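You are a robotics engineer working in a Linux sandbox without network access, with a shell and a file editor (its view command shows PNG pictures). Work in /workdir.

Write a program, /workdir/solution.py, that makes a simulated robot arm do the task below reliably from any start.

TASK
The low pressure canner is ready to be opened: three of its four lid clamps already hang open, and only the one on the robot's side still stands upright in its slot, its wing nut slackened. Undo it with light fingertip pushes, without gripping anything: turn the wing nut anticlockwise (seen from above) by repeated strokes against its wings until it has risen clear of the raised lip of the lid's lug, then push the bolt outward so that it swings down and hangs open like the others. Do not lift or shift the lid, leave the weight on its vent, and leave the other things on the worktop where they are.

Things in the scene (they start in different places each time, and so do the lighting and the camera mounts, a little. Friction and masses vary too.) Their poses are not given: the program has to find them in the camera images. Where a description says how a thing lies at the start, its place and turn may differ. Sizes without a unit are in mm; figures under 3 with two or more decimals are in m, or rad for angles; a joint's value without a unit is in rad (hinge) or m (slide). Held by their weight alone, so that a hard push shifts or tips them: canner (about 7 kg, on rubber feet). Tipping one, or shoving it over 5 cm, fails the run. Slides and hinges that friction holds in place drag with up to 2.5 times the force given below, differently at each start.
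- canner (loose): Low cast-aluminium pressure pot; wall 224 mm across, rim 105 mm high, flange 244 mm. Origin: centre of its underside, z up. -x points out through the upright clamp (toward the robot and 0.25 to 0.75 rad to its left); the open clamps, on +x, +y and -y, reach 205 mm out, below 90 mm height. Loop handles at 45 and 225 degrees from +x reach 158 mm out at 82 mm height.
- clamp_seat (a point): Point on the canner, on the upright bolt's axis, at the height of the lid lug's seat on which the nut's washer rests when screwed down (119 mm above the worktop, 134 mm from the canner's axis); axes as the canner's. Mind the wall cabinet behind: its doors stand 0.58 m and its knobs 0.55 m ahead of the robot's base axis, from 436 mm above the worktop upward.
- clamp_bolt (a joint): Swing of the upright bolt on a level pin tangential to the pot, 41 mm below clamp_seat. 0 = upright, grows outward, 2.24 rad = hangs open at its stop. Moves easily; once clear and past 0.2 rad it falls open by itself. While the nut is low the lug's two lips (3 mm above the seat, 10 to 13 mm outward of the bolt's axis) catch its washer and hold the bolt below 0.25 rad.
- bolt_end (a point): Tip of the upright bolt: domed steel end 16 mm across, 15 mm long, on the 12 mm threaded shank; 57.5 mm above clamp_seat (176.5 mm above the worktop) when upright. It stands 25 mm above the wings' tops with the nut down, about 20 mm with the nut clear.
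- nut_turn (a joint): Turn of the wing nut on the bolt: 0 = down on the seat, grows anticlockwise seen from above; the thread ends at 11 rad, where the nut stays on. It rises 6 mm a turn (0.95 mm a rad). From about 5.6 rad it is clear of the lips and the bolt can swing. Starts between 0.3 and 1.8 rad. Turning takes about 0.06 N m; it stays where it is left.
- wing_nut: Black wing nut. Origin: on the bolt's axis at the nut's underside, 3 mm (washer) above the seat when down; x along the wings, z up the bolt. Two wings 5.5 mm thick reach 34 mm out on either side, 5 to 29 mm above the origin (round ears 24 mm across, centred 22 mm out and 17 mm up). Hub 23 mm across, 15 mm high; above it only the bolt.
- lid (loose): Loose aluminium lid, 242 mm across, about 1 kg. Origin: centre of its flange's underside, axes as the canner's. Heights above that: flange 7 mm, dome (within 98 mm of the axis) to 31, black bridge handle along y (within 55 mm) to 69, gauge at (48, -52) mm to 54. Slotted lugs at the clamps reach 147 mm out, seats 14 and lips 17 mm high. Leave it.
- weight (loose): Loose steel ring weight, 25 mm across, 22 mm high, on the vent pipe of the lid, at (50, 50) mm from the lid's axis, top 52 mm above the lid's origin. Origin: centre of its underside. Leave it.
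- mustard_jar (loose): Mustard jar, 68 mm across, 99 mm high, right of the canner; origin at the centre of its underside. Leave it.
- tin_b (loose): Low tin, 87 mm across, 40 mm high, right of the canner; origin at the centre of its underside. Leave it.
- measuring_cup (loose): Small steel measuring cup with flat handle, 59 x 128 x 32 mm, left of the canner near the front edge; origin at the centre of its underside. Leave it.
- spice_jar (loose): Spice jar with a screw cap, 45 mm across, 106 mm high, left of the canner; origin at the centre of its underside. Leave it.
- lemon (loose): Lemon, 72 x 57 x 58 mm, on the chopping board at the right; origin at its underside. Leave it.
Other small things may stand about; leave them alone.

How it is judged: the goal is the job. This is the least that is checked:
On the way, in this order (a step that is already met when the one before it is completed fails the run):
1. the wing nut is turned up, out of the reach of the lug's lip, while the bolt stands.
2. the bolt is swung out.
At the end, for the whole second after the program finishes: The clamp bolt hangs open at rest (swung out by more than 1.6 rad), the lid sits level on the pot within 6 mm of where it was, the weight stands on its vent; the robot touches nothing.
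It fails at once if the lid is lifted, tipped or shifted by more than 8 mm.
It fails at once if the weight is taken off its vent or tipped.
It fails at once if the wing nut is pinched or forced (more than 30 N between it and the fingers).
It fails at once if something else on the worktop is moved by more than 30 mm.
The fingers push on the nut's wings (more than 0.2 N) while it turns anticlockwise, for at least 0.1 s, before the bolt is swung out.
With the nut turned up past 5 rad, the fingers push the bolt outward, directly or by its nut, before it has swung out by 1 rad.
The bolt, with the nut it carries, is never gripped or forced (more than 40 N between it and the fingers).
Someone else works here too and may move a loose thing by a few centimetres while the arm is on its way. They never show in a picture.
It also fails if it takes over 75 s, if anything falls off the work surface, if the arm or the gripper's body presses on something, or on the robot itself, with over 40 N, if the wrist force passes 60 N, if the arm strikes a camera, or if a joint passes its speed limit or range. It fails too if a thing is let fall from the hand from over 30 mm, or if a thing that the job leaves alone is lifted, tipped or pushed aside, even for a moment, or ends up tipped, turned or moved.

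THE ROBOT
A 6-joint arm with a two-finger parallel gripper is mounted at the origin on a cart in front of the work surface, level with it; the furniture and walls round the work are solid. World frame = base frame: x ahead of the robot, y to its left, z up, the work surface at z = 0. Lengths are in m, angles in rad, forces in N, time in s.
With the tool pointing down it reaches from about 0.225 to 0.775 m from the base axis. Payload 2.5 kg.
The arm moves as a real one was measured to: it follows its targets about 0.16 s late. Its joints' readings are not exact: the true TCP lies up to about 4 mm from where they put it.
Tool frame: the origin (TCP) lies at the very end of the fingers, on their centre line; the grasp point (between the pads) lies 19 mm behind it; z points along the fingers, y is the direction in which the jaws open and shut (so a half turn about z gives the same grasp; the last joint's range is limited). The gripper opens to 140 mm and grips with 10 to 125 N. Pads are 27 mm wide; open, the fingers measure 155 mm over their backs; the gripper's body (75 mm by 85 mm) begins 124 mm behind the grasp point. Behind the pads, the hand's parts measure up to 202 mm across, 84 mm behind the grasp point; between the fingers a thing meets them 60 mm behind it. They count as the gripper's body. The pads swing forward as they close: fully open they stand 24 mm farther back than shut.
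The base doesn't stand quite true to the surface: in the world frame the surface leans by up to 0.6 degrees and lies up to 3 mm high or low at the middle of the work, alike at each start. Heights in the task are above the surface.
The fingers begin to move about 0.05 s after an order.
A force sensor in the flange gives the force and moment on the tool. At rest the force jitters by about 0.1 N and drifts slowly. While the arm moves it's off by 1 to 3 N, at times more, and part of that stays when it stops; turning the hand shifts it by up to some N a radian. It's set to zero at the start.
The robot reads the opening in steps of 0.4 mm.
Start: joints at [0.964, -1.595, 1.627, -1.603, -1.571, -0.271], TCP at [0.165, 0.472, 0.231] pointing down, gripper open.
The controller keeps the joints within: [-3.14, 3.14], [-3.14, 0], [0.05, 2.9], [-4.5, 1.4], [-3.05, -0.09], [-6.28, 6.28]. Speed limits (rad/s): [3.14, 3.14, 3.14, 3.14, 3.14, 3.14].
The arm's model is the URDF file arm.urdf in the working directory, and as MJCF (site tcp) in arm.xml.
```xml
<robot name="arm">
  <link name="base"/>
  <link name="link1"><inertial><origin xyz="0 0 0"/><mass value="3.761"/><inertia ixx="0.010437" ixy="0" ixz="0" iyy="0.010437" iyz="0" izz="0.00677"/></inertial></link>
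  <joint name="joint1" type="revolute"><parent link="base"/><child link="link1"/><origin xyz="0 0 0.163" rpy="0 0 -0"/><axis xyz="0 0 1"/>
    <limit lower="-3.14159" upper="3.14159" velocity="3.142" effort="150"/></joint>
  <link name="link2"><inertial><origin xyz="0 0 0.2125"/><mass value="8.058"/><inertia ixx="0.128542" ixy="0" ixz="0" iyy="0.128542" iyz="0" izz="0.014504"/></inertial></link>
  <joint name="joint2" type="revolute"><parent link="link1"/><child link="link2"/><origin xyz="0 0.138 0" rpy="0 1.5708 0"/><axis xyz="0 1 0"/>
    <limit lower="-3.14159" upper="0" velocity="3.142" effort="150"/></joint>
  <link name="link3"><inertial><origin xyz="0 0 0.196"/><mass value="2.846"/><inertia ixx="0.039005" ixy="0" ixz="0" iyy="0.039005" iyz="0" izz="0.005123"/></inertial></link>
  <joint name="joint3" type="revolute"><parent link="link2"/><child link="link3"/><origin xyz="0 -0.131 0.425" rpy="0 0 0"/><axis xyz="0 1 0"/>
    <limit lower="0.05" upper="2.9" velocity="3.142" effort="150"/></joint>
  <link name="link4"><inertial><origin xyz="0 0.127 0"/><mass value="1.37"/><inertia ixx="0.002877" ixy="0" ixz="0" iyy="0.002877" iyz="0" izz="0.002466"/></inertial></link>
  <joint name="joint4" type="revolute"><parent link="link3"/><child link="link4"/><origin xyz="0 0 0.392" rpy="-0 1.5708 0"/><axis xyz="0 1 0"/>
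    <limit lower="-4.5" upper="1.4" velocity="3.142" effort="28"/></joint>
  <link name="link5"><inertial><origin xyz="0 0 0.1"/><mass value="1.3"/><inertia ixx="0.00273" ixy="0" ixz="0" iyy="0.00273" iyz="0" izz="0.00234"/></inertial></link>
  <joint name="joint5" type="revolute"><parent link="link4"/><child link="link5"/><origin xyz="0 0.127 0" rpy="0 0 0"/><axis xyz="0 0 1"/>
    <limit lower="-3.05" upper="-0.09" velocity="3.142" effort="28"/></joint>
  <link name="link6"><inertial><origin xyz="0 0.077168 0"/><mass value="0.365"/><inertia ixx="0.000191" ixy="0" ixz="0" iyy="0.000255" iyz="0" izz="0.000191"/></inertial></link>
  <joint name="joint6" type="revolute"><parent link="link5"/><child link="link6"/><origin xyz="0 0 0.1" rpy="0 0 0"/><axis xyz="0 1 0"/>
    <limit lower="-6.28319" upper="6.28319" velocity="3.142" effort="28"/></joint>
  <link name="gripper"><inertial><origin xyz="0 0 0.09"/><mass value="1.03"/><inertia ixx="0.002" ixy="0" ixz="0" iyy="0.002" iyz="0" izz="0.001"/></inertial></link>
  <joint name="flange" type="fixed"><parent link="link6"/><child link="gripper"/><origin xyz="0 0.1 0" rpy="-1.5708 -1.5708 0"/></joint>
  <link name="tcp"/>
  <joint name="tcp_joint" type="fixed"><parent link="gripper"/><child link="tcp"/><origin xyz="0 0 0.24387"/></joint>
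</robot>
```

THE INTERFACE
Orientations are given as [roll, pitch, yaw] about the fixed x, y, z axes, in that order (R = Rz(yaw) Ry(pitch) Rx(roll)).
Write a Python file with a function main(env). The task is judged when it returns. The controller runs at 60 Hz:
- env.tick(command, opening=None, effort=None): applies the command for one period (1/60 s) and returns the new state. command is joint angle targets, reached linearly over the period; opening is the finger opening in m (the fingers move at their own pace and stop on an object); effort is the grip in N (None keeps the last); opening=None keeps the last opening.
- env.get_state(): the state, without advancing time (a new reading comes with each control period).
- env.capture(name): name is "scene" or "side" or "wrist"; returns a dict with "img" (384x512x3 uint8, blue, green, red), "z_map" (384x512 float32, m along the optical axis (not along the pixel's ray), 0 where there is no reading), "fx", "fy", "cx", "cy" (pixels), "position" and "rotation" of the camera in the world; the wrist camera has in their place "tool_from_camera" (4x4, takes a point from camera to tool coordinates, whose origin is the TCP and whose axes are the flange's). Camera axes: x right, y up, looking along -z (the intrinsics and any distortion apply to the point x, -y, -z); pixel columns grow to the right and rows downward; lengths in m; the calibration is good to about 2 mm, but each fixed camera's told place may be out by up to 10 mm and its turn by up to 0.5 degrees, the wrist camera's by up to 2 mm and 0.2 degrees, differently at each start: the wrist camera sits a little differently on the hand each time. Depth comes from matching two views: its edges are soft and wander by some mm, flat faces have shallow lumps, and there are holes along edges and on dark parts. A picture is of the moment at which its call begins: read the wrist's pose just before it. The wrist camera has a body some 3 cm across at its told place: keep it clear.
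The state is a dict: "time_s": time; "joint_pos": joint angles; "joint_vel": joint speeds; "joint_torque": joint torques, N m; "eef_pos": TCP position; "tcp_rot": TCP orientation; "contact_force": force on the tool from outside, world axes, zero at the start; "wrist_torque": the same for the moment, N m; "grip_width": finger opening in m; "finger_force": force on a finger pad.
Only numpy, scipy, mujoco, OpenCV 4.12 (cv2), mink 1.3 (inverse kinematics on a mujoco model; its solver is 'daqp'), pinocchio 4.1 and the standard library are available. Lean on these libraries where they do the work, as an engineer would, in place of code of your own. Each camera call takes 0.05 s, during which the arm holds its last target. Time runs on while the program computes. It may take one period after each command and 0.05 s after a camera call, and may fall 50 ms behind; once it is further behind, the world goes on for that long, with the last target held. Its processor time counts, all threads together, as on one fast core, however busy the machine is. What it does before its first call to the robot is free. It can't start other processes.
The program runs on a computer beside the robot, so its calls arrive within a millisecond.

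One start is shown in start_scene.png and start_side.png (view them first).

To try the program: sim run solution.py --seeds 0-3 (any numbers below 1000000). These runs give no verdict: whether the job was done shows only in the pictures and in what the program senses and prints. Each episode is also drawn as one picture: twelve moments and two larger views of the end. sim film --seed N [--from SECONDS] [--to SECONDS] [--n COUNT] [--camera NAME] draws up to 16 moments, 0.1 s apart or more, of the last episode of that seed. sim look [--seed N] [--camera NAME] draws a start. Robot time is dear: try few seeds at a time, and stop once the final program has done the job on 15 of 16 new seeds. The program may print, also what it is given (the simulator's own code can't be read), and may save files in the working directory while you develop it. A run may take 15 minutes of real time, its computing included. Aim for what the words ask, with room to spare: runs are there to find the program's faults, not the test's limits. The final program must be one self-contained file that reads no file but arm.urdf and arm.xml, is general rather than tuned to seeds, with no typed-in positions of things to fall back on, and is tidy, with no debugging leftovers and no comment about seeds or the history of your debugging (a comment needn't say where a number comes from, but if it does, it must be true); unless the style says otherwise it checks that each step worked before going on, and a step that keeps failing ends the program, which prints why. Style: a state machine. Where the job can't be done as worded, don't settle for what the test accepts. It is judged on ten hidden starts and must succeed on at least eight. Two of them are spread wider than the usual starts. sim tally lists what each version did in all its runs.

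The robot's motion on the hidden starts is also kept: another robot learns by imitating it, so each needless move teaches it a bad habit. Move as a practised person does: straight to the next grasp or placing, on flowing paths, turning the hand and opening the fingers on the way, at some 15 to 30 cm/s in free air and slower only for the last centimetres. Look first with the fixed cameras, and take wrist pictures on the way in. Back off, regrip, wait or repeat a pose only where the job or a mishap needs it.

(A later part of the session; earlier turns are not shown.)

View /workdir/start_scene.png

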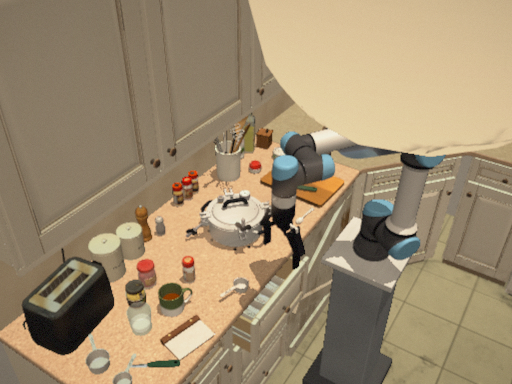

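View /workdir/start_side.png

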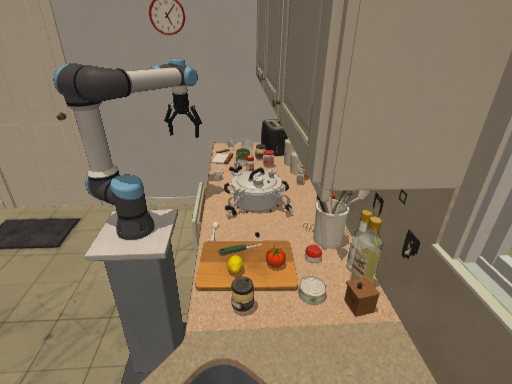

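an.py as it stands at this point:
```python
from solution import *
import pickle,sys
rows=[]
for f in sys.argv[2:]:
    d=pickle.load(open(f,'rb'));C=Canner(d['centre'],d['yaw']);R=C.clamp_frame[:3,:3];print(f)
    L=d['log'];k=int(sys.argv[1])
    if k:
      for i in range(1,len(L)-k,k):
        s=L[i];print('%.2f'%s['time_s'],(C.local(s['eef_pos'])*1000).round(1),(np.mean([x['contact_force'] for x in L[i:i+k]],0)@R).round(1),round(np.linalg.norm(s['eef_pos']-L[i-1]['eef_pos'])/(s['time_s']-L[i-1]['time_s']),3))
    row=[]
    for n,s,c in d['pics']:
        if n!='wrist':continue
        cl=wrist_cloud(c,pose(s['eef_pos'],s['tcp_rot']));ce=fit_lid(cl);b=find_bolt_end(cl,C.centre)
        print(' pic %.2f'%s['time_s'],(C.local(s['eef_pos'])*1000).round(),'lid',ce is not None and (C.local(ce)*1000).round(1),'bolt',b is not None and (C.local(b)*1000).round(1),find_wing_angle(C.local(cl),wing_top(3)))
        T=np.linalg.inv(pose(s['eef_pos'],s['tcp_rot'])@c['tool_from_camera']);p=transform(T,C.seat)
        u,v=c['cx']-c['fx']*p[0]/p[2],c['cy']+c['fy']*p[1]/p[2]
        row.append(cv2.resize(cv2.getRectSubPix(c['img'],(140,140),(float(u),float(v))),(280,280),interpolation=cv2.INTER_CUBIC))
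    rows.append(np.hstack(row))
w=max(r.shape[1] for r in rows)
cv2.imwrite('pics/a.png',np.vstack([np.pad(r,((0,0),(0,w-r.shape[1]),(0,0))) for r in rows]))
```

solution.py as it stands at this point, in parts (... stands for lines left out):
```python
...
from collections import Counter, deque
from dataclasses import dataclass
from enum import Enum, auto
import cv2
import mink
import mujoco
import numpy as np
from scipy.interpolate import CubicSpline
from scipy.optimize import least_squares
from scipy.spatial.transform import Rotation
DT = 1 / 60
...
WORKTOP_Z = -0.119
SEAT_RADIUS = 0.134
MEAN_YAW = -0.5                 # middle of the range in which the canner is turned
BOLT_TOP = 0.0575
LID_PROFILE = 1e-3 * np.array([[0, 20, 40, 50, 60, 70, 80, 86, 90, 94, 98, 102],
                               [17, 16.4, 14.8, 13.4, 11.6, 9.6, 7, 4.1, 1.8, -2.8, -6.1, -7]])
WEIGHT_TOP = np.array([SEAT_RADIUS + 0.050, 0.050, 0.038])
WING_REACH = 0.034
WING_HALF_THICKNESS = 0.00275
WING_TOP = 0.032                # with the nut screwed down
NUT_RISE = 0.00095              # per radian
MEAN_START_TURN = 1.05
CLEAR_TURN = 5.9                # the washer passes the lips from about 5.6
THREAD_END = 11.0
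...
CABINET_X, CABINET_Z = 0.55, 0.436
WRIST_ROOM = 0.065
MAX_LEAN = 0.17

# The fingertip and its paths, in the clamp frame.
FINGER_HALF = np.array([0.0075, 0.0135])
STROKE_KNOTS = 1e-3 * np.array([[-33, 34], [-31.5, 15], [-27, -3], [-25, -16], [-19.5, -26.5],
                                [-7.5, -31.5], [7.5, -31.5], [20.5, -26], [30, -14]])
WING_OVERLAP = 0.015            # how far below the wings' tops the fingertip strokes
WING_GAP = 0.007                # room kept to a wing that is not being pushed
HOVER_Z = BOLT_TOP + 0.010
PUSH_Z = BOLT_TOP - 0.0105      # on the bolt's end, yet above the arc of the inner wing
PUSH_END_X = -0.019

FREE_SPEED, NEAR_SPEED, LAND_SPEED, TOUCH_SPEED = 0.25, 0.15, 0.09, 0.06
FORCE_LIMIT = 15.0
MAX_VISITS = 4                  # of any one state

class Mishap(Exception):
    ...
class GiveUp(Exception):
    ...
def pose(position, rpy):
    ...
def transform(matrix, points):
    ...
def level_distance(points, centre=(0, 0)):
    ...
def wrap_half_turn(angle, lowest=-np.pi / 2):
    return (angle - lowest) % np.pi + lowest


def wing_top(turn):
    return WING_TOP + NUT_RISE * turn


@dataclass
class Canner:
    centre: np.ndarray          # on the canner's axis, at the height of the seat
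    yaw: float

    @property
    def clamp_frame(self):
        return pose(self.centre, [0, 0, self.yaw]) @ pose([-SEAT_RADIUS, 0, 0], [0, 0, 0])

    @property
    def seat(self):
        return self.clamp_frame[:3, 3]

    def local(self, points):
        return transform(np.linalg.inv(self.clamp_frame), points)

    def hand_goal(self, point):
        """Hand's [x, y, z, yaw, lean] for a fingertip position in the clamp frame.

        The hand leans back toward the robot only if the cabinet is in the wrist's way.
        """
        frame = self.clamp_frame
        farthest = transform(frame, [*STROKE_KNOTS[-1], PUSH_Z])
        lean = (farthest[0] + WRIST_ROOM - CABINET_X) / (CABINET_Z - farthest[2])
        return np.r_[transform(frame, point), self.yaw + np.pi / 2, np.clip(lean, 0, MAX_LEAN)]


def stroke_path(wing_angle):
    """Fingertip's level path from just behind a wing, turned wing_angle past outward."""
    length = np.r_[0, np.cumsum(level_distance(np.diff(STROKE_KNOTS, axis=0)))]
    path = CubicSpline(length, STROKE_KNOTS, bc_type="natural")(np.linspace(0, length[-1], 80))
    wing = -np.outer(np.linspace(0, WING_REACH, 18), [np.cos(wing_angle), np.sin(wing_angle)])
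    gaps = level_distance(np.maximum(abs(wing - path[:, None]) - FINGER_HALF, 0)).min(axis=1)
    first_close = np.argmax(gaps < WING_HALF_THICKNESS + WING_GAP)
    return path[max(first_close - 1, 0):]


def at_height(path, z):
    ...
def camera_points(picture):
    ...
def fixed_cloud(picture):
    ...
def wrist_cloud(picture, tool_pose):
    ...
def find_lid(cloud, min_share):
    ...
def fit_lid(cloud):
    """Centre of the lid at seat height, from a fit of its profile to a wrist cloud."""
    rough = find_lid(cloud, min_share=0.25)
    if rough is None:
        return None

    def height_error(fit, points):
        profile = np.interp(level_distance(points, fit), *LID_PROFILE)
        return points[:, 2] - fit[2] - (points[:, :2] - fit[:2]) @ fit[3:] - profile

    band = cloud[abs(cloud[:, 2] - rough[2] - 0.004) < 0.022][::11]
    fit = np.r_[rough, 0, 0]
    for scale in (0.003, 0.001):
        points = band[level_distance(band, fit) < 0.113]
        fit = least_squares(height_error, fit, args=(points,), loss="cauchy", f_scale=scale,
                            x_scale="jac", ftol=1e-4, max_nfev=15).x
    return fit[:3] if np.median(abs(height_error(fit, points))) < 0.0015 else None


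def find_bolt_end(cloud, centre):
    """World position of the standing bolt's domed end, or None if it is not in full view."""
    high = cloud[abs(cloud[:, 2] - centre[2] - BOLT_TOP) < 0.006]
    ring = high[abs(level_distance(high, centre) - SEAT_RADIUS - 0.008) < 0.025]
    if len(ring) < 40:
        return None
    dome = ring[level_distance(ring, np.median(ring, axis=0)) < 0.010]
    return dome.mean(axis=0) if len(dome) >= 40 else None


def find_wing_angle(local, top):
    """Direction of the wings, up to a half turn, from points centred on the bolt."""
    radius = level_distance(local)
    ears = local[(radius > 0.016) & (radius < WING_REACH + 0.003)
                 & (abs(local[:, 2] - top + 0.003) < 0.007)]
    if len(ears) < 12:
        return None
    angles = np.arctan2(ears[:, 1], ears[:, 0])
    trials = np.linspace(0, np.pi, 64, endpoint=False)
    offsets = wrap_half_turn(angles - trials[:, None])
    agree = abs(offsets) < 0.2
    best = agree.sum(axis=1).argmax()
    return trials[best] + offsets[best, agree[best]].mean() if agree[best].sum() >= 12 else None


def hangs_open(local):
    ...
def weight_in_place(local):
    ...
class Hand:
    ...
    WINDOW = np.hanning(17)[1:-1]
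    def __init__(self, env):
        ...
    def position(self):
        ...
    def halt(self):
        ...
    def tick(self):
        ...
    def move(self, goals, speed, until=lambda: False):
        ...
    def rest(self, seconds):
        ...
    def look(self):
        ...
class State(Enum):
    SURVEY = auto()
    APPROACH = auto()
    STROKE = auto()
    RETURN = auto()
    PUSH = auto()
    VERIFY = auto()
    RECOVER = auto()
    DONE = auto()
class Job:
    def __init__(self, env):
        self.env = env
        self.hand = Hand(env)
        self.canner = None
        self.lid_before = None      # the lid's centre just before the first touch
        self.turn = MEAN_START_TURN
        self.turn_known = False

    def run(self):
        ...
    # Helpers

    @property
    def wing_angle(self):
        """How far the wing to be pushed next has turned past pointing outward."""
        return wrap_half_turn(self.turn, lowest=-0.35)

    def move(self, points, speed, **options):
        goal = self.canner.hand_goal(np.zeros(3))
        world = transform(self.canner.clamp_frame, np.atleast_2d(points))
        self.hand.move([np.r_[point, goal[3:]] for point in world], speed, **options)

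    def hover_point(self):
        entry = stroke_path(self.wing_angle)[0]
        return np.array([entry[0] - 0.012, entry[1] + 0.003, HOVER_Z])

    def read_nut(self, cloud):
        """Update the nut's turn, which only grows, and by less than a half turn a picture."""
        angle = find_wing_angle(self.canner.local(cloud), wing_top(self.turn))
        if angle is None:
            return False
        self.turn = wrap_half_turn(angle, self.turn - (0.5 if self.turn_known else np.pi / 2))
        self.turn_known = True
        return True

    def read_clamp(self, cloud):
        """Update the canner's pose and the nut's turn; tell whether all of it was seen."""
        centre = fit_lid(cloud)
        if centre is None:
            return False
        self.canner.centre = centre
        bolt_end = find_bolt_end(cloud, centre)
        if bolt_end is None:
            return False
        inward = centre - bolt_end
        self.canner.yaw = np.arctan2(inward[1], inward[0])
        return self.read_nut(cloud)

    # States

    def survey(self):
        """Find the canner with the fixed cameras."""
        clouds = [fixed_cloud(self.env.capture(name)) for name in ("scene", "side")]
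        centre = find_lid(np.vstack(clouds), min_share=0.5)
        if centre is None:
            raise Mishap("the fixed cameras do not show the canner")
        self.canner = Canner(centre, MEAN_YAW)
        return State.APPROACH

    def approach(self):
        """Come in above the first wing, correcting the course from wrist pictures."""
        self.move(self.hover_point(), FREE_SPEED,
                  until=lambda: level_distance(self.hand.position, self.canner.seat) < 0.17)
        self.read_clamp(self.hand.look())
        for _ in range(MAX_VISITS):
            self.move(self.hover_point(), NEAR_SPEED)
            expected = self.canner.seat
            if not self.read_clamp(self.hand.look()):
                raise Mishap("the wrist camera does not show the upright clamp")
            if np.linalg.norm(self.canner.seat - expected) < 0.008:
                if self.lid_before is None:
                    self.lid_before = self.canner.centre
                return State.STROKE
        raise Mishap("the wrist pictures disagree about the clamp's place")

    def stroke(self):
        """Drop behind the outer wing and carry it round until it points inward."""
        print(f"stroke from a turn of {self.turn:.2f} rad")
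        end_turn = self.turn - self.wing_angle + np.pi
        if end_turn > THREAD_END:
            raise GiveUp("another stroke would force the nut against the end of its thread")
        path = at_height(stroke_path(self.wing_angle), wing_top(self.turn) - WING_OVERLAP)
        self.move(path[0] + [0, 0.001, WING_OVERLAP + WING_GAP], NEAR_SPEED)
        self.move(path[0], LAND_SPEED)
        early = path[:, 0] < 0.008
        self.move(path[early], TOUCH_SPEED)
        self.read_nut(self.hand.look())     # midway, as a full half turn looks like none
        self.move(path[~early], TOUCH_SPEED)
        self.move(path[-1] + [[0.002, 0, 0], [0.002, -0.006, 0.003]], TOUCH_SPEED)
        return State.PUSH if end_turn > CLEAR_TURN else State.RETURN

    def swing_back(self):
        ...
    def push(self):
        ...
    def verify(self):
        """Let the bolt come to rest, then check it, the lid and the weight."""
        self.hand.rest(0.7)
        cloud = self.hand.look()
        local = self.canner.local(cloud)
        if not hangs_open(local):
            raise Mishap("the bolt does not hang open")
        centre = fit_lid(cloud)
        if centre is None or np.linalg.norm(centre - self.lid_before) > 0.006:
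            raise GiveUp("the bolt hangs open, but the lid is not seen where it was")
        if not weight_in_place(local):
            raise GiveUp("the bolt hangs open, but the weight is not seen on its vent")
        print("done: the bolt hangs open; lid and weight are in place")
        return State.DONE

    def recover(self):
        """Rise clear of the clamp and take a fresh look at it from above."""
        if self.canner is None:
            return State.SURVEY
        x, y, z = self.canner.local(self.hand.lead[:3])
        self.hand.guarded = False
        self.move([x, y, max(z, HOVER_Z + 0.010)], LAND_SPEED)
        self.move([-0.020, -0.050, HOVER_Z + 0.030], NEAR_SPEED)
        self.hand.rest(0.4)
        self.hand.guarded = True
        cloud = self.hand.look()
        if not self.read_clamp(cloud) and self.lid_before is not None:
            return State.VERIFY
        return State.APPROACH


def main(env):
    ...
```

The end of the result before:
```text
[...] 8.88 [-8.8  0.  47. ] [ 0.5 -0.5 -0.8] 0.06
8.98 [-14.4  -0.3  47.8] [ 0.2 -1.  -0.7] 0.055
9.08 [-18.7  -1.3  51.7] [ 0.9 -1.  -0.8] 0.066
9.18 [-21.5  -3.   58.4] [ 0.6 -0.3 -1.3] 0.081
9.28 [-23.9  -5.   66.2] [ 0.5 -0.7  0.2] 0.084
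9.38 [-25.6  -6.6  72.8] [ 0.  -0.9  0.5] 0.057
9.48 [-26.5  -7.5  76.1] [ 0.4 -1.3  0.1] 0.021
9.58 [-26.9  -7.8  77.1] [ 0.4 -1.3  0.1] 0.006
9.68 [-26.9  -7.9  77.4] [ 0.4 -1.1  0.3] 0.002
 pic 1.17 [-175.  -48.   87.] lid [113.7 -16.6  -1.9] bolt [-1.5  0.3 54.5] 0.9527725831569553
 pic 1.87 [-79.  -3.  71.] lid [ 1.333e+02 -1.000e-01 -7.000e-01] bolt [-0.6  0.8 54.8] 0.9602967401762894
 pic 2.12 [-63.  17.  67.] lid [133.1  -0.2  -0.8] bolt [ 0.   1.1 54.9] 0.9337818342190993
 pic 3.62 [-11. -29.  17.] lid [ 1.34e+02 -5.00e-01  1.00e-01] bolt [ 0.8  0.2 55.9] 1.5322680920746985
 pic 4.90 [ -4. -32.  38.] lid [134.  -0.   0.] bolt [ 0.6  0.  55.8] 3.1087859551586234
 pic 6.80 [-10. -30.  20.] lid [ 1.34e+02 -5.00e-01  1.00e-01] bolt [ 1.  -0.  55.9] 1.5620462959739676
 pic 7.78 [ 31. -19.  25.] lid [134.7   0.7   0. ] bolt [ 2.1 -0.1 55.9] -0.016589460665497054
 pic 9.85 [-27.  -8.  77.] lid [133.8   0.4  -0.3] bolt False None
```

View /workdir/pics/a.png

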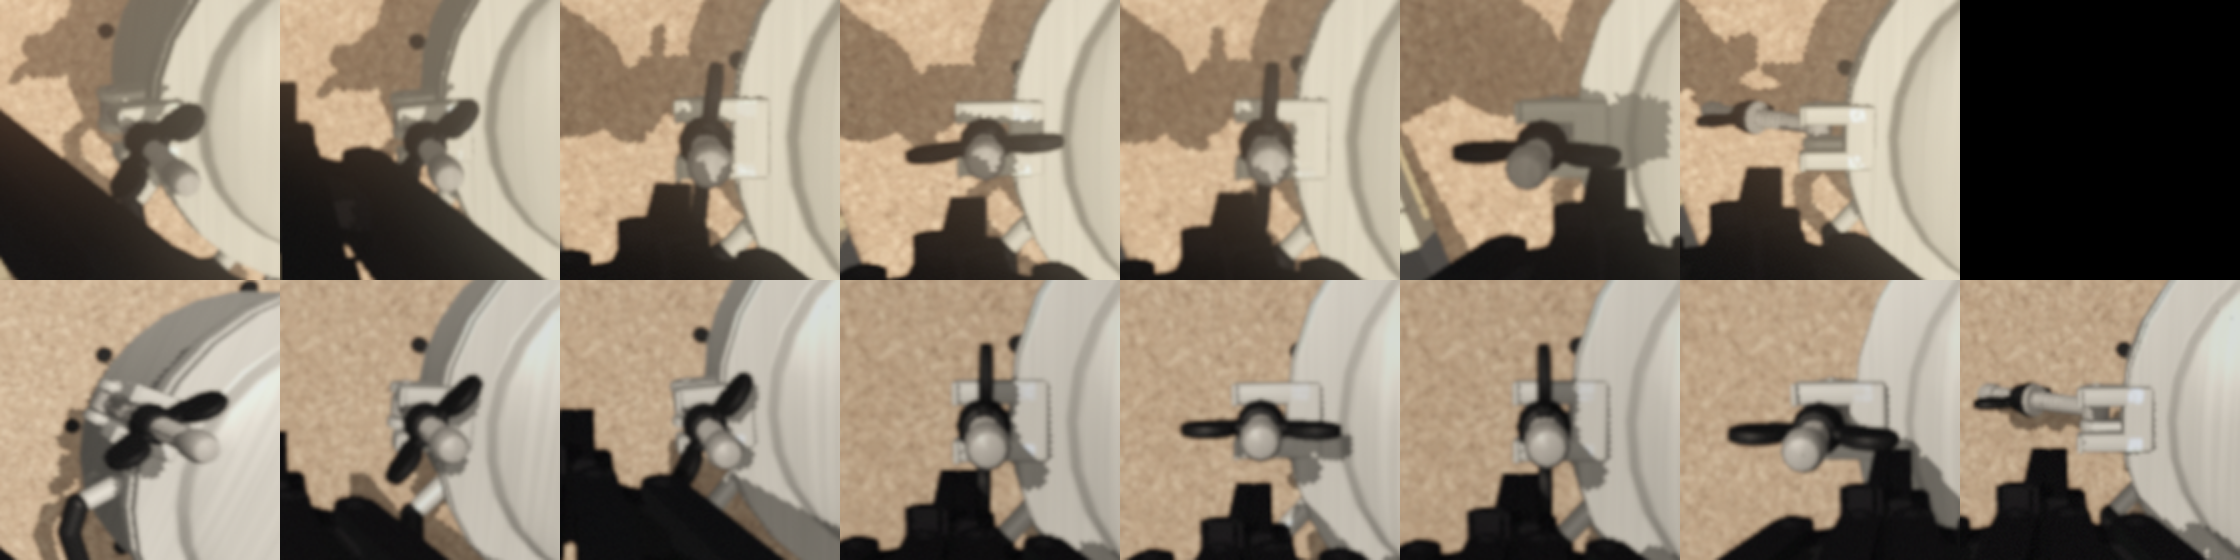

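```bash
cd /workdir; cat > ed.py <<'E'
s=open('solution.py').read()
def between(a,b,new):
    global s
    i=s.index(a);j=s.index(b,i);s=s[:i]+new+s[j:]
def rep(a,b):
    global s
    assert s.count(a)==1,a
    s=s.replace(a,b)
between('@dataclass','def stroke_path','''@dataclass
class Clamp:
    seat: np.ndarray
    yaw: float

    @classmethod
    def beside(cls, centre, yaw, radius=SEAT_RADIUS):
        return cls(centre - radius * np.array([np.cos(yaw), np.sin(yaw), 0]), yaw)

    @property
    def frame(self):
        return pose(self.seat, [0, 0, self.yaw])

    def local(self, points):
        return transform(np.linalg.inv(self.frame), points)

    def hand_goals(self, points):
        """The hand's [x, y, z, yaw, lean] for fingertip positions in the clamp frame.

        The hand leans back toward the robot only if the cabinet is in the wrist's way.
        """
        farthest = transform(self.frame, [*STROKE_KNOTS[-1], PUSH_Z])
        lean = (farthest[0] + WRIST_ROOM - CABINET_X) / (CABINET_Z - farthest[2])
        attitude = [self.yaw + np.pi / 2, np.clip(lean, 0, MAX_LEAN)]
        return [[*point, *attitude] for point in transform(self.frame, np.atleast_2d(points))]


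''')
between('def find_bolt_end','def find_wing_angle','''def find_yaw(cloud, centre):
    """Rough turn of the canner: that of the cross which its lugs and open clamps form."""
    radius, height = level_distance(cloud, centre), cloud[:, 2] - centre[2]
    lugs = (radius > 0.130) & (radius < 0.150) & (abs(height) < 0.008)
    bolts = (radius > 0.165) & (radius < 0.205) & (abs(height - WORKTOP_Z - 0.04) < 0.025)
    points = cloud[lugs | bolts] - centre
    trials = MEAN_YAW + np.linspace(-0.4, 0.4, 41)
    offsets = wrap_half_turn(2 * (np.arctan2(points[:, 1], points[:, 0]) - trials[:, None])) / 2
    votes = np.exp(-(offsets / 0.18) ** 2).sum(axis=1)
    return trials[votes.argmax()] if votes.max() > 10 else MEAN_YAW


def find_bolt_end(cloud, centre):
    """World position of the standing bolt's domed end, or None if it does not show."""
    high = cloud[abs(cloud[:, 2] - centre[2] - BOLT_TOP) < 0.006]
    ring = high[abs(level_distance(high, centre) - SEAT_RADIUS) < 0.030]
    if len(ring) < 60:
        return None
    dome = ring[level_distance(ring, np.median(ring, axis=0)) < 0.010]
    return dome.mean(axis=0) if len(dome) >= 60 else None


''')
between('    def move(self, points, speed, **options)','    def read_nut','''    def move(self, points, speed, **options):
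        self.hand.move(self.clamp.hand_goals(points), speed, **options)

    def hover_point(self):
        """Above the start of the next stroke, but where the hand does not hide the bolt."""
        x, y = stroke_path(self.wing_angle)[0]
        return np.array([x - 0.008, min(y, 0.004), HOVER_Z])

''')
between('    def read_clamp','    # States','''    def read_clamp(self, cloud):
        """Update the clamp's pose and the nut's turn; tell whether all was seen and agrees."""
        centre = fit_lid(cloud)
        if centre is None:
            return False
        bolt_end = find_bolt_end(cloud, centre)
        if bolt_end is None:
            self.clamp = Clamp.beside(centre, find_yaw(cloud, centre))
            return False
        inward = centre - bolt_end
        radius = level_distance(inward)
        if self.touched:
            radius = min(radius, SEAT_RADIUS)       # the bolt may by now lean outward
        else:
            self.lid_before = centre
        self.clamp = Clamp.beside(centre, np.arctan2(inward[1], inward[0]), radius)
        return self.read_nut(cloud) and abs(radius - SEAT_RADIUS) < 0.007

''')
between('    def survey','    def stroke(self)','''    def survey(self):
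        """Find the canner with the fixed cameras."""
        cloud = np.vstack([fixed_cloud(self.env.capture(name)) for name in ("scene", "side")])
        centre = find_lid(cloud, min_share=0.5)
        if centre is None:
            raise Mishap("the fixed cameras do not show the canner")
        self.clamp = Clamp.beside(centre, find_yaw(cloud, centre))
        return State.APPROACH

    def approach(self):
        """Come in above the first wing, correcting the course from wrist pictures."""
        def near():
            return level_distance(self.hand.position, self.clamp.seat) < 0.16

        if not near():
            self.move(self.hover_point() + GLIDE, FREE_SPEED, until=near)
            self.read_clamp(self.hand.look())
        for _ in range(MAX_VISITS):
            self.move(self.hover_point() + GLIDE, NEAR_SPEED)
            self.move(self.hover_point(), LAND_SPEED)
            expected = self.clamp.seat
            seen = self.read_clamp(self.hand.look())
            if seen and np.linalg.norm(self.clamp.seat - expected) < 0.015:
                return State.STROKE
        raise Mishap("the wrist camera gives no steady view of an upright clamp")

''')
rep("        self.canner = None\n","        self.clamp = None\n        self.touched = False\n")
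rep("        self.move(path[0], LAND_SPEED)\n","        self.move(path[0], LAND_SPEED)\n        self.touched = True\n")
rep("""        cloud = self.hand.look()
        if not self.read_clamp(cloud) and self.lid_before is not None:""","""        if not self.read_clamp(self.hand.look()) and self.touched:""")
rep("HOVER_Z = BOLT_TOP + 0.010\n","HOVER_Z = BOLT_TOP + 0.008\nGLIDE = np.array([-0.018, 0.004, 0.010])    # from the hover point back along the way in\n")
s=s.replace('self.canner','self.clamp')
open('solution.py','w').write(s)
E
python ed.py
sed -i 's/job.canner/job.clamp/g; s/centre=job.clamp.centre/seat=job.clamp.seat/' rec_tail.py
sed -i "s/Canner(d\['centre'\],d\['yaw'\])/Clamp(d['seat'],d['yaw'])/; s/clamp_frame/frame/; s/C.centre/d['before']/" an.py
cat > t2.py <<'E'
from solution import *
import pickle,glob
for f in sorted(glob.glob('data/p1_*')):
    d=pickle.load(open(f,'rb'));cl=np.vstack([fixed_cloud(d[n]) for n in('scene','side')]);c=find_lid(cl,.5);y=find_yaw(cl,c);print(f,y,Clamp.beside(c,y).seat)
    for s,c in d['w']:
        cl=wrist_cloud(c,pose(s['eef_pos'],s['tcp_rot']));ce=fit_lid(cl);print('  ',find_yaw(cl,ce),find_bolt_end(cl,ce))
E
python t2.py; mkdir -p old; mv data/r_* old
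cat solution.py rec_tail.py > rec.py; sim run rec.py --seeds 4-7; python an.py 0 data/r_*
```

View /workdir/pics/a.png

```text
data/p1_425_275.pkl -0.32000000000000006 [0.29780245 0.31715192 0.119     ]
   -0.28 [0.30106683 0.32053806 0.17421325]
   -0.28 [0.30087623 0.32049092 0.17495832]
   -0.28 [0.30233815 0.31969351 0.175656  ]
   -0.28 [0.30355434 0.31956348 0.17614101]
   -0.26 None
data/p1_475_285.pkl -0.44 [0.35376328 0.34207589 0.119     ]
   -0.44 [0.34784125 0.34832893 0.17496908]
   -0.46 [0.34874112 0.34747505 0.17589188]
   -0.44 [0.3500916  0.34679793 0.17637425]
   -0.44 [0.35128821 0.34572276 0.17651419]
   -0.44 None
data/p1_525_155.pkl -0.36 [0.39958983 0.20220475 0.119     ]
   -0.32000000000000006 [0.38854604 0.21219893 0.17446106]
   -0.32000000000000006 [0.3887877  0.21076104 0.17562629]
   -0.30000000000000004 [0.3911197  0.20871871 0.17698555]
   -0.30000000000000004 [0.39266194 0.20692932 0.1775319 ]
   -0.30000000000000004 None
data/p1_565_174.pkl -0.78 [0.46973759 0.26923944 0.119     ]
   -0.78 [0.47140781 0.25880064 0.17064853]
   -0.78 [0.4728904  0.25779744 0.17227373]
   -0.76 [0.4739655  0.25676465 0.17296057]
   -0.76 [0.47476057 0.25618384 0.17334566]
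   -0.76 [0.47367106 0.25709958 0.17324325]
seed 4: ran (10.58 s, 0.07 s of it while the program computed)
  peaks (forces smoothed over 0.04 s; joint_speed as a share of its limit): {'wrist_N': 5.01, 'joint_speed': 0.15}
  printed:
    stroke from a turn of 0.94 rad
    stroke from a turn of 3.17 rad
    nut clear at a turn of 6.32 rad
    done: the bolt hangs open; lid and weight are in place
    data/r_402_338.pkl -1.0
seed 5: ran (10.61 s, 0.06 s of it while the program computed)
  peaks (forces smoothed over 0.04 s; joint_speed as a share of its limit): {'wrist_N': 5.4, 'joint_speed': 0.14}
  printed:
    stroke from a turn of 0.94 rad
    stroke from a turn of 3.22 rad
    nut clear at a turn of 6.35 rad
    done: the bolt hangs open; lid and weight are in place
    data/r_468_373.pkl -0.6
seed 6: ran (10.86 s, 0.14 s of it while the program computed)
  peaks (forces smoothed over 0.04 s; joint_speed as a share of its limit): {'wrist_N': 5.04, 'joint_speed': 0.13}
  printed:
    stroke from a turn of 0.30 rad
    stroke from a turn of 3.16 rad
    nut clear at a turn of 6.32 rad
    done: the bolt hangs open; lid and weight are in place
    data/r_445_402.pkl -0.66
seed 7: ran (10.43 s, 0.07 s of it while the program computed)
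  peaks (forces smoothed over 0.04 s; joint_speed as a share of its limit): {'wrist_N': 5.29, 'joint_speed': 0.17}
  printed:
    stroke from a turn of 0.66 rad
    stroke from a turn of 3.16 rad
    nut clear at a turn of 6.29 rad
    done: the bolt hangs open; lid and weight are in place
    data/r_355_303.pkl -0.39
seed 4 drawn, picture: /workdir/pics/film_11_4.png
seed 5 drawn, picture: /workdir/pics/film_11_5.png
seed 6 drawn, picture: /workdir/pics/film_11_6.png
seed 7 drawn, picture: /workdir/pics/film_11_7.png
4 run
data/r_355_303.pkl
 pic 0.78 [-164.   47.   95.] lid [131.2   0.5  -1.7] bolt [-3.   1.5 54.1] 0.720779916070988
 pic 1.38 [-66.  12.  75.] lid [132.2   0.5  -0.6] bolt [-1.4  1.8 54.8] 0.6777371449277346
 pic 2.93 [-11. -28.  17.] lid [132.5  -0.    0. ] bolt [-0.2  0.6 55.7] 1.5592679081434757
 pic 4.22 [ -4. -31.  38.] lid [132.6   0.    0. ] bolt [-0.1  0.1 55.8] 0.015277066084461772
 pic 6.07 [-10. -30.  20.] lid [ 1.325e+02 -0.000e+00  1.000e-01] bolt [-0.2  0.5 55.6] 1.6059951305636084
 pic 7.05 [ 31. -19.  25.] lid [133.7   0.5  -0. ] bolt [ 1.7 -0.  55.3] 0.008586324708616581
 pic 9.08 [-27.  -8.  75.] lid [132.6   0.8  -0.3] bolt False None
data/r_402_338.pkl
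 pic 0.87 [-152.  -77.   96.] lid [130.6  -0.5  -1.5] bolt [-3.5  0.  54.4] 0.9398864832067274
 pic 1.62 [-61.   0.  74.] lid [132.9  -0.   -0.8] bolt [-1.6  1.  55.1] 0.9455980560485929
 pic 3.07 [-11. -29.  17.] lid [ 1.33e+02  1.00e-01 -0.00e+00] bolt [ 0.8  0.9 56. ] 1.5235470197980756
 pic 4.35 [ -5. -32.  38.] lid [133.1   0.    0. ] bolt [ 0.1 -0.1 56.1] 0.03180211587393428
 pic 6.22 [-10. -30.  20.] lid [ 1.329e+02  1.000e-01 -0.000e+00] bolt [ 1.4  0.8 56.2] 1.595185043555245
 pic 7.20 [ 31. -19.  25.] lid [134.    0.3   0.2] bolt [ 1.9  0.2 56. ] 0.036748828918763576
 pic 9.23 [-27.  -8.  75.] lid [132.7   0.3  -0.3] bolt False None
data/r_445_402.pkl
 pic 1.06 [-150.  -49.   91.] lid [ 1.303e+02 -1.000e-01 -1.400e+00] bolt [-2.9  1.3 54.5] 0.3444061813829042
 pic 1.62 [-66.   4.  75.] lid [131.9   0.3  -0.9] bolt [-0.3  1.1 55.1] 0.31364645171015404
 pic 3.34 [-10. -29.  17.] lid [ 1.33e+02 -1.00e-01 -0.00e+00] bolt [ 1.   0.6 56.2] 1.5896055851500914
 pic 4.62 [ -3. -32.  38.] lid [132.9   0.    0. ] bolt [ 0.   0.  55.9] 0.021784258753321975
 pic 6.49 [-10. -30.  20.] lid [132.9  -0.    0. ] bolt [ 0.8  0.2 56.1] 1.6212608440461846
 pic 7.47 [ 31. -19.  25.] lid [1.344e+02 6.000e-01 1.000e-01] bolt [ 2.2  0.1 55.9] 0.033250111705358645
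 pic 9.51 [-27.  -8.  75.] lid [132.8   0.3  -0.3] bolt False None
data/r_468_373.pkl
 pic 1.02 [-169.  -34.   93.] lid [104.5 -10.2  -2.6] bolt [-2.8  0.3 54.4] 0.9259205245583975
 pic 1.68 [-63.   6.  74.] lid [131.8  -0.4  -0.8] bolt [-1.1  1.2 55.1] 0.9426263078330753
 pic 3.12 [-11. -29.  17.] lid [ 1.325e+02 -5.000e-01  1.000e-01] bolt [ 0.4  0.6 56.1] 1.5925033696044475
 pic 4.41 [ -4. -32.  38.] lid [132.8   0.    0. ] bolt [ 0.  0. 56.] 0.07743191008132584
 pic 6.24 [-10. -30.  20.] lid [ 1.326e+02 -3.000e-01  1.000e-01] bolt [ 0.3  0.2 56.1] 1.6708181508968363
 pic 7.22 [ 31. -19.  25.] lid [1.336e+02 4.000e-01 1.000e-01] bolt [ 0.8  0.1 55.7] 0.06850540539359998
 pic 9.26 [-27.  -8.  75.] lid [132.6   0.5  -0.4] bolt False None
```

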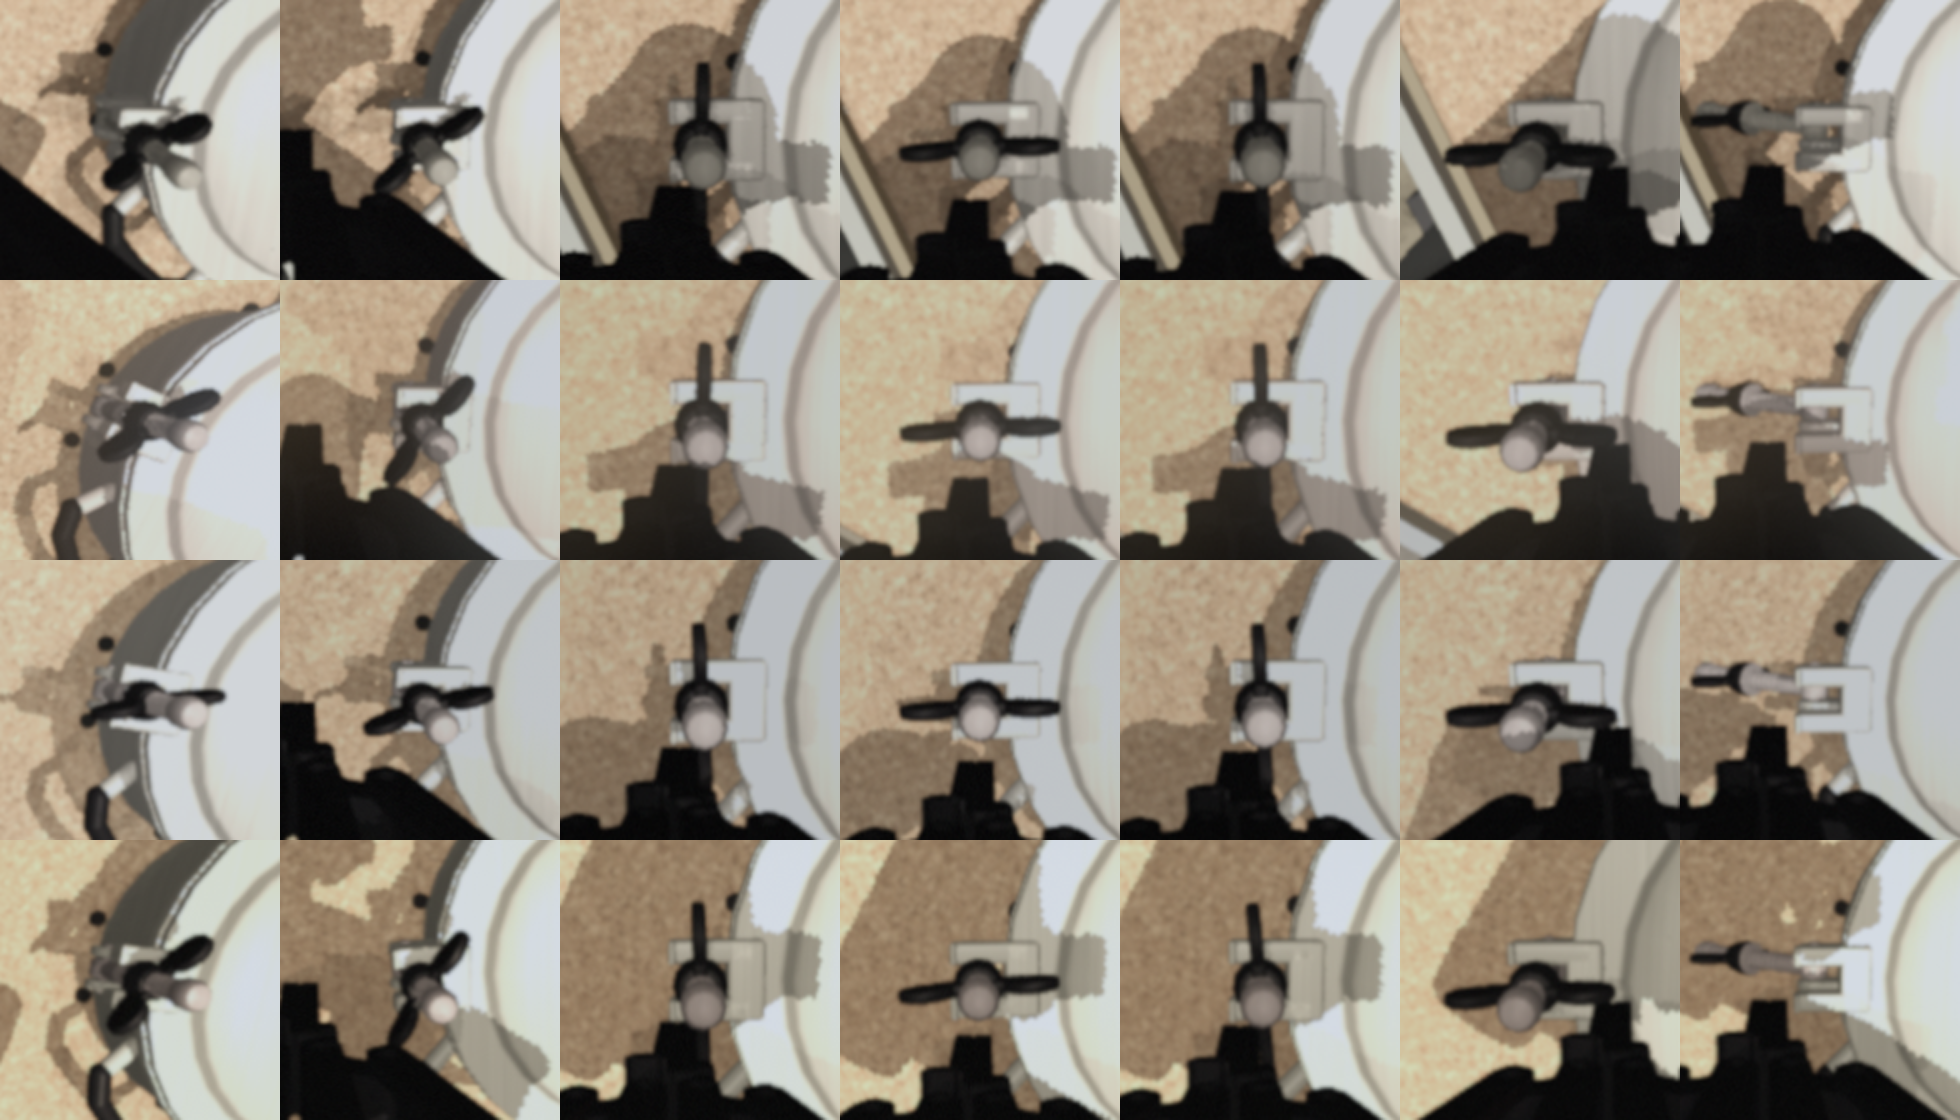

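```bash
cd /workdir; python - <<'E'
s=open('solution.py').read()
def rep(a,b):
    global s
    assert s.count(a)==1,a
    s=s.replace(a,b)
rep("np.linspace(-0.4, 0.4, 41)","np.linspace(-0.7, 0.7, 71)")
rep("""        return points[:, 2] - fit[2] - (points[:, :2] - fit[:2]) @ fit[3:] - profile
""","""        slope = 0.025 * np.tanh(fit[3:])    # bounded, as a tilted dome looks like a shifted one
        return points[:, 2] - fit[2] - (points[:, :2] - fit[:2]) @ slope - profile
""")
rep("for scale in (0.003, 0.001):","for scale in (0.004, 0.002, 0.001):")
rep('x_scale="jac", ftol=1e-4, max_nfev=15','x_scale=[0.01, 0.01, 0.003, 1, 1], ftol=1e-3, max_nfev=12')
rep("[::11]","[::17]")
open('solution.py','w').write(s)
E
cat > t3.py <<'E'
from solution import *
import pickle,glob,time
for f in sorted(glob.glob('data/r_*')+glob.glob('old/r_*')):
    d=pickle.load(open(f,'rb'));cl=np.vstack([fixed_cloud(p[2]) for p in d['pics'][:2]]);c=find_lid(cl,.7);print(f,round(find_yaw(cl,c)-d['yaw'],2),((c-d['before'])*1000).round())
    o=[]
    for n,s,c in d['pics'][2:]:
        t=time.process_time();cl=wrist_cloud(c,pose(s['eef_pos'],s['tcp_rot']));ce=fit_lid(cl);t=time.process_time()-t
        o.append((((find_lid(cl,.25)-d['before'])*1000).round()[:2].tolist(),ce is not None and ((ce-d['before'])*1000).round(1).tolist(),round(t,3)))
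    print('  ',o[0],o[1],o[-1])
E
OMP_NUM_THREADS=1 python t3.py; sim film --seed 5 --from 7.6 --to 9.6 --n 12 --camera wrist
```

View /workdir/pics/film_11_5.png

```text
data/r_355_303.pkl -0.01 [-13.   2.  -0.]
   ([-43.0, 2.0], [-1.0, 0.4, -1.0], 0.024) ([-13.0, 2.0], [-0.4, 0.0, -0.0], 0.025) ([7.0, 2.0], [0.7, 0.1, 0.4], 0.049)
data/r_402_338.pkl -0.04 [-10.  -2.   3.]
   ([-40.0, 18.0], [-1.7, 1.2, -0.7], 0.034) ([0.0, 8.0], [0.1, -0.1, 0.1], 0.034) ([10.0, -2.0], [0.2, 0.2, 0.4], 0.031)
data/r_445_402.pkl 0.02 [ 5.  3. -0.]
   ([-45.0, 3.0], [-1.6, 0.8, -0.5], 0.029) ([-15.0, 3.0], [-0.1, -0.1, 0.0], 0.032) ([5.0, 3.0], [0.9, -0.5, 0.5], 0.027)
data/r_468_373.pkl -0.02 [-12.   5.   3.]
   ([-42.0, 5.0], [-0.8, 0.4, -0.7], 0.028) ([-12.0, 5.0], [0.2, -0.2, -0.0], 0.031) ([8.0, 5.0], [1.3, -0.1, 0.4], 0.032)
old/r_389_206.pkl -0.04 [  9. -11.  -2.]
   ([-31.0, 9.0], [-0.6, 1.0, -0.9], 0.032) ([-11.0, 9.0], [3.3, -0.4, -0.2], 0.04) ([9.0, -1.0], [0.9, -0.9, 0.8], 0.033)
old/r_474_256.pkl -0.01 [-4. 12.  2.]
   ([-44.0, 2.0], [-0.1, 0.7, -0.1], 0.031) ([-14.0, 12.0], [0.0, 0.2, 0.1], 0.034) ([6.0, 2.0], [0.7, -0.1, 0.4], 0.032)
picture: /workdir/pics/part_0_5.png
```

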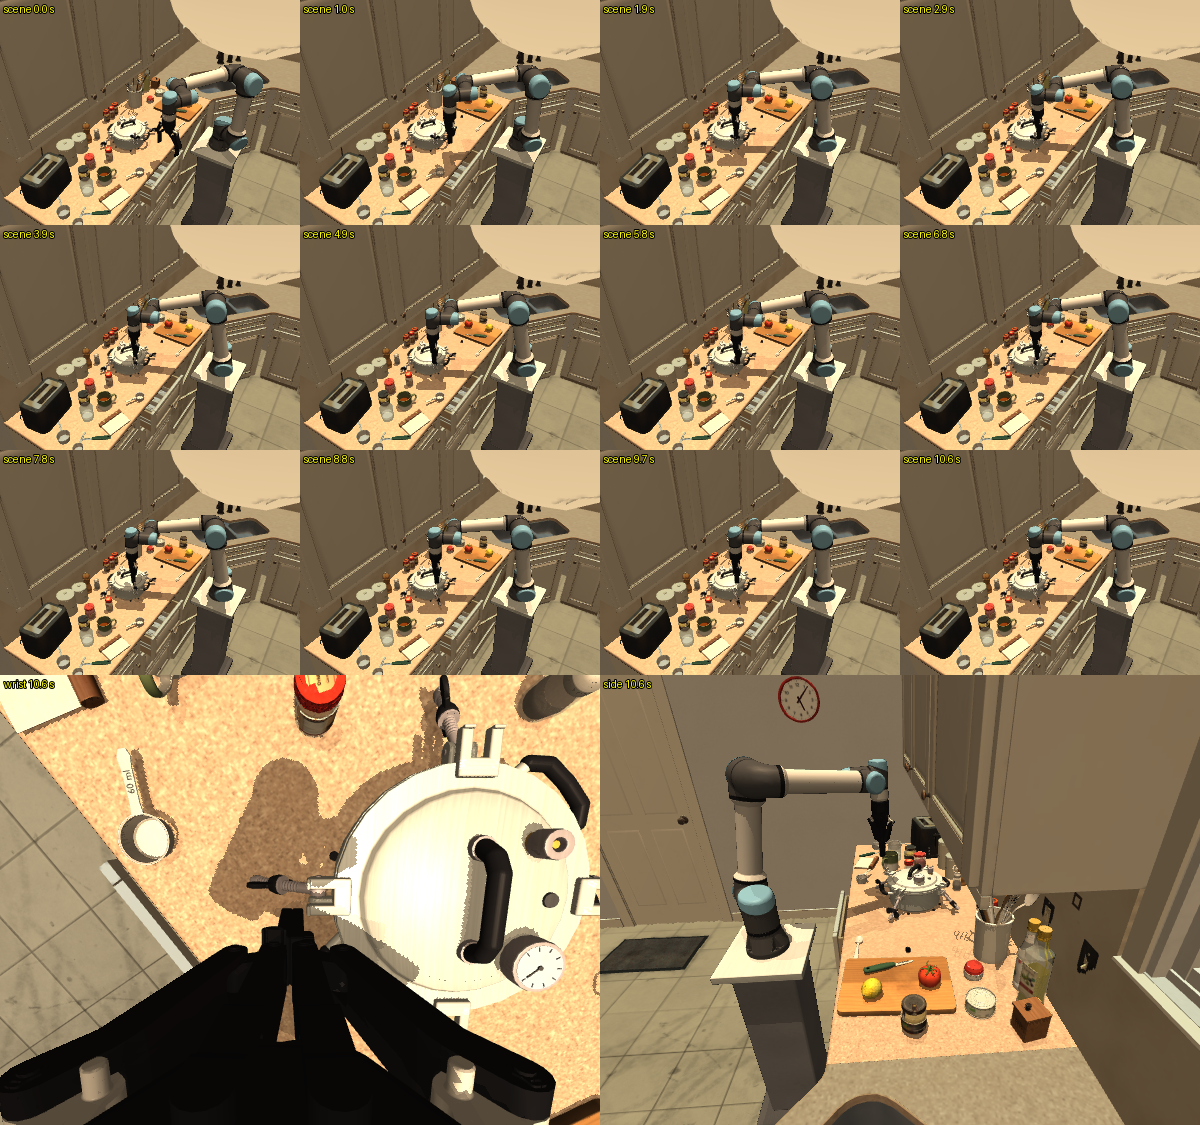

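View /workdir/pics/part_0_5.png

```bash
cd /workdir; sed -i 's/ftol=1e-3, max_nfev=12/ftol=1e-5, max_nfev=12/' solution.py; sed -n '/^def fit_lid/,/^def find_yaw/p' solution.py; OMP_NUM_THREADS=1 python t3.py
```

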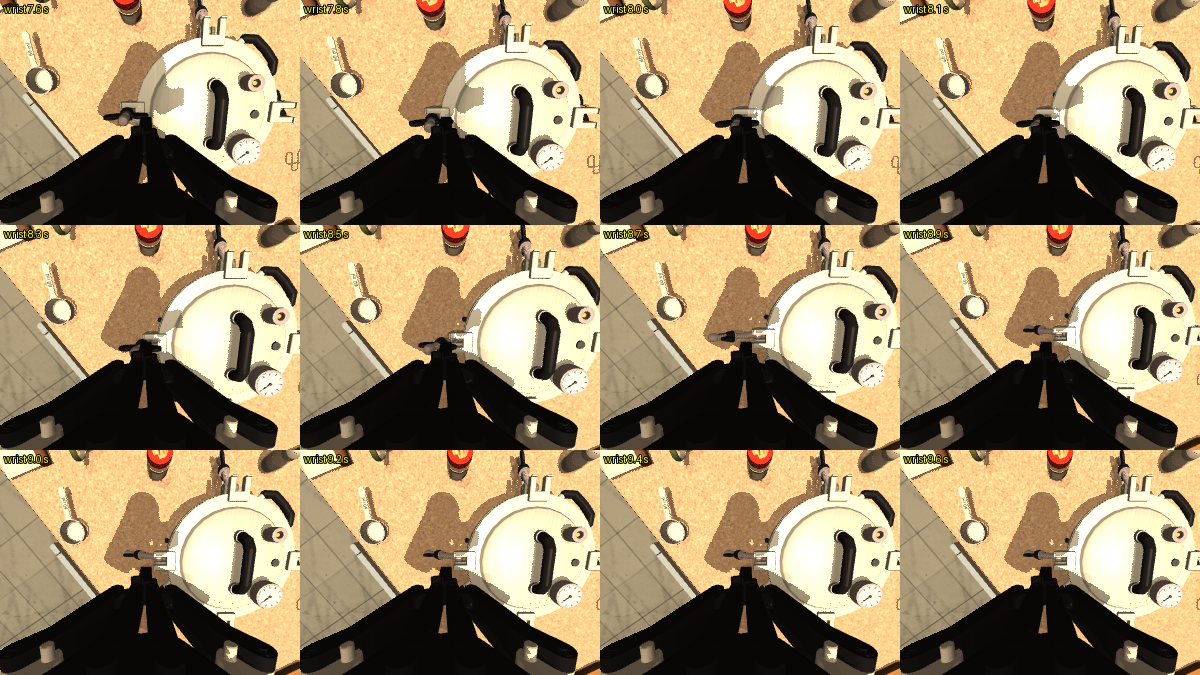

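```text
def fit_lid(cloud):
    """Centre of the lid at seat height, from a fit of its profile to a wrist cloud."""
    rough = find_lid(cloud, min_share=0.25)
    if rough is None:
        return None

    def height_error(fit, points):
        profile = np.interp(level_distance(points, fit), *LID_PROFILE)
        slope = 0.025 * np.tanh(fit[3:])    # bounded, as a tilted dome looks like a shifted one
        return points[:, 2] - fit[2] - (points[:, :2] - fit[:2]) @ slope - profile

    band = cloud[abs(cloud[:, 2] - rough[2] - 0.004) < 0.022][::17]
    fit = np.r_[rough, 0, 0]
    for scale in (0.004, 0.002, 0.001):
        points = band[level_distance(band, fit) < 0.113]
        fit = least_squares(height_error, fit, args=(points,), loss="cauchy", f_scale=scale,
                            x_scale=[0.01, 0.01, 0.003, 1, 1], ftol=1e-5, max_nfev=12).x
    return fit[:3] if np.median(abs(height_error(fit, points))) < 0.0015 else None


def find_yaw(cloud, centre):
data/r_355_303.pkl -0.01 [-13.   2.  -0.]
   ([-43.0, 2.0], [-0.9, 0.4, -1.0], 0.28) ([-13.0, 2.0], [-0.4, 0.0, -0.0], 0.046) ([7.0, 2.0], [0.7, 0.1, 0.4], 0.044)
data/r_402_338.pkl -0.04 [-10.  -2.   3.]
   ([-40.0, 18.0], [-1.8, 1.3, -0.7], 0.038) ([0.0, 8.0], [0.2, -0.1, 0.1], 0.041) ([10.0, -2.0], [0.2, 0.2, 0.4], 0.038)
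data/r_445_402.pkl 0.02 [ 5.  3. -0.]
   ([-45.0, 3.0], [-0.0, 0.8, -1.1], 0.041) ([-15.0, 3.0], [-0.1, -0.1, 0.0], 0.044) ([5.0, 3.0], [0.9, -0.5, 0.5], 0.041)
data/r_468_373.pkl -0.02 [-12.   5.   3.]
   ([-42.0, 5.0], [-0.8, 0.4, -0.7], 0.037) ([-12.0, 5.0], [0.2, -0.2, -0.0], 0.039) ([8.0, 5.0], [1.3, -0.1, 0.4], 0.036)
old/r_389_206.pkl -0.04 [  9. -11.  -2.]
   ([-31.0, 9.0], [-0.6, 1.0, -0.9], 0.05) ([-11.0, 9.0], [3.3, -0.4, -0.2], 0.068) ([9.0, -1.0], [0.9, -0.9, 0.8], 0.056)
old/r_474_256.pkl -0.01 [-4. 12.  2.]
   ([-44.0, 2.0], [-0.1, 0.7, -0.1], 0.043) ([-14.0, 12.0], [0.0, 0.2, 0.1], 0.047) ([6.0, 2.0], [0.7, -0.1, 0.4], 0.036)
```

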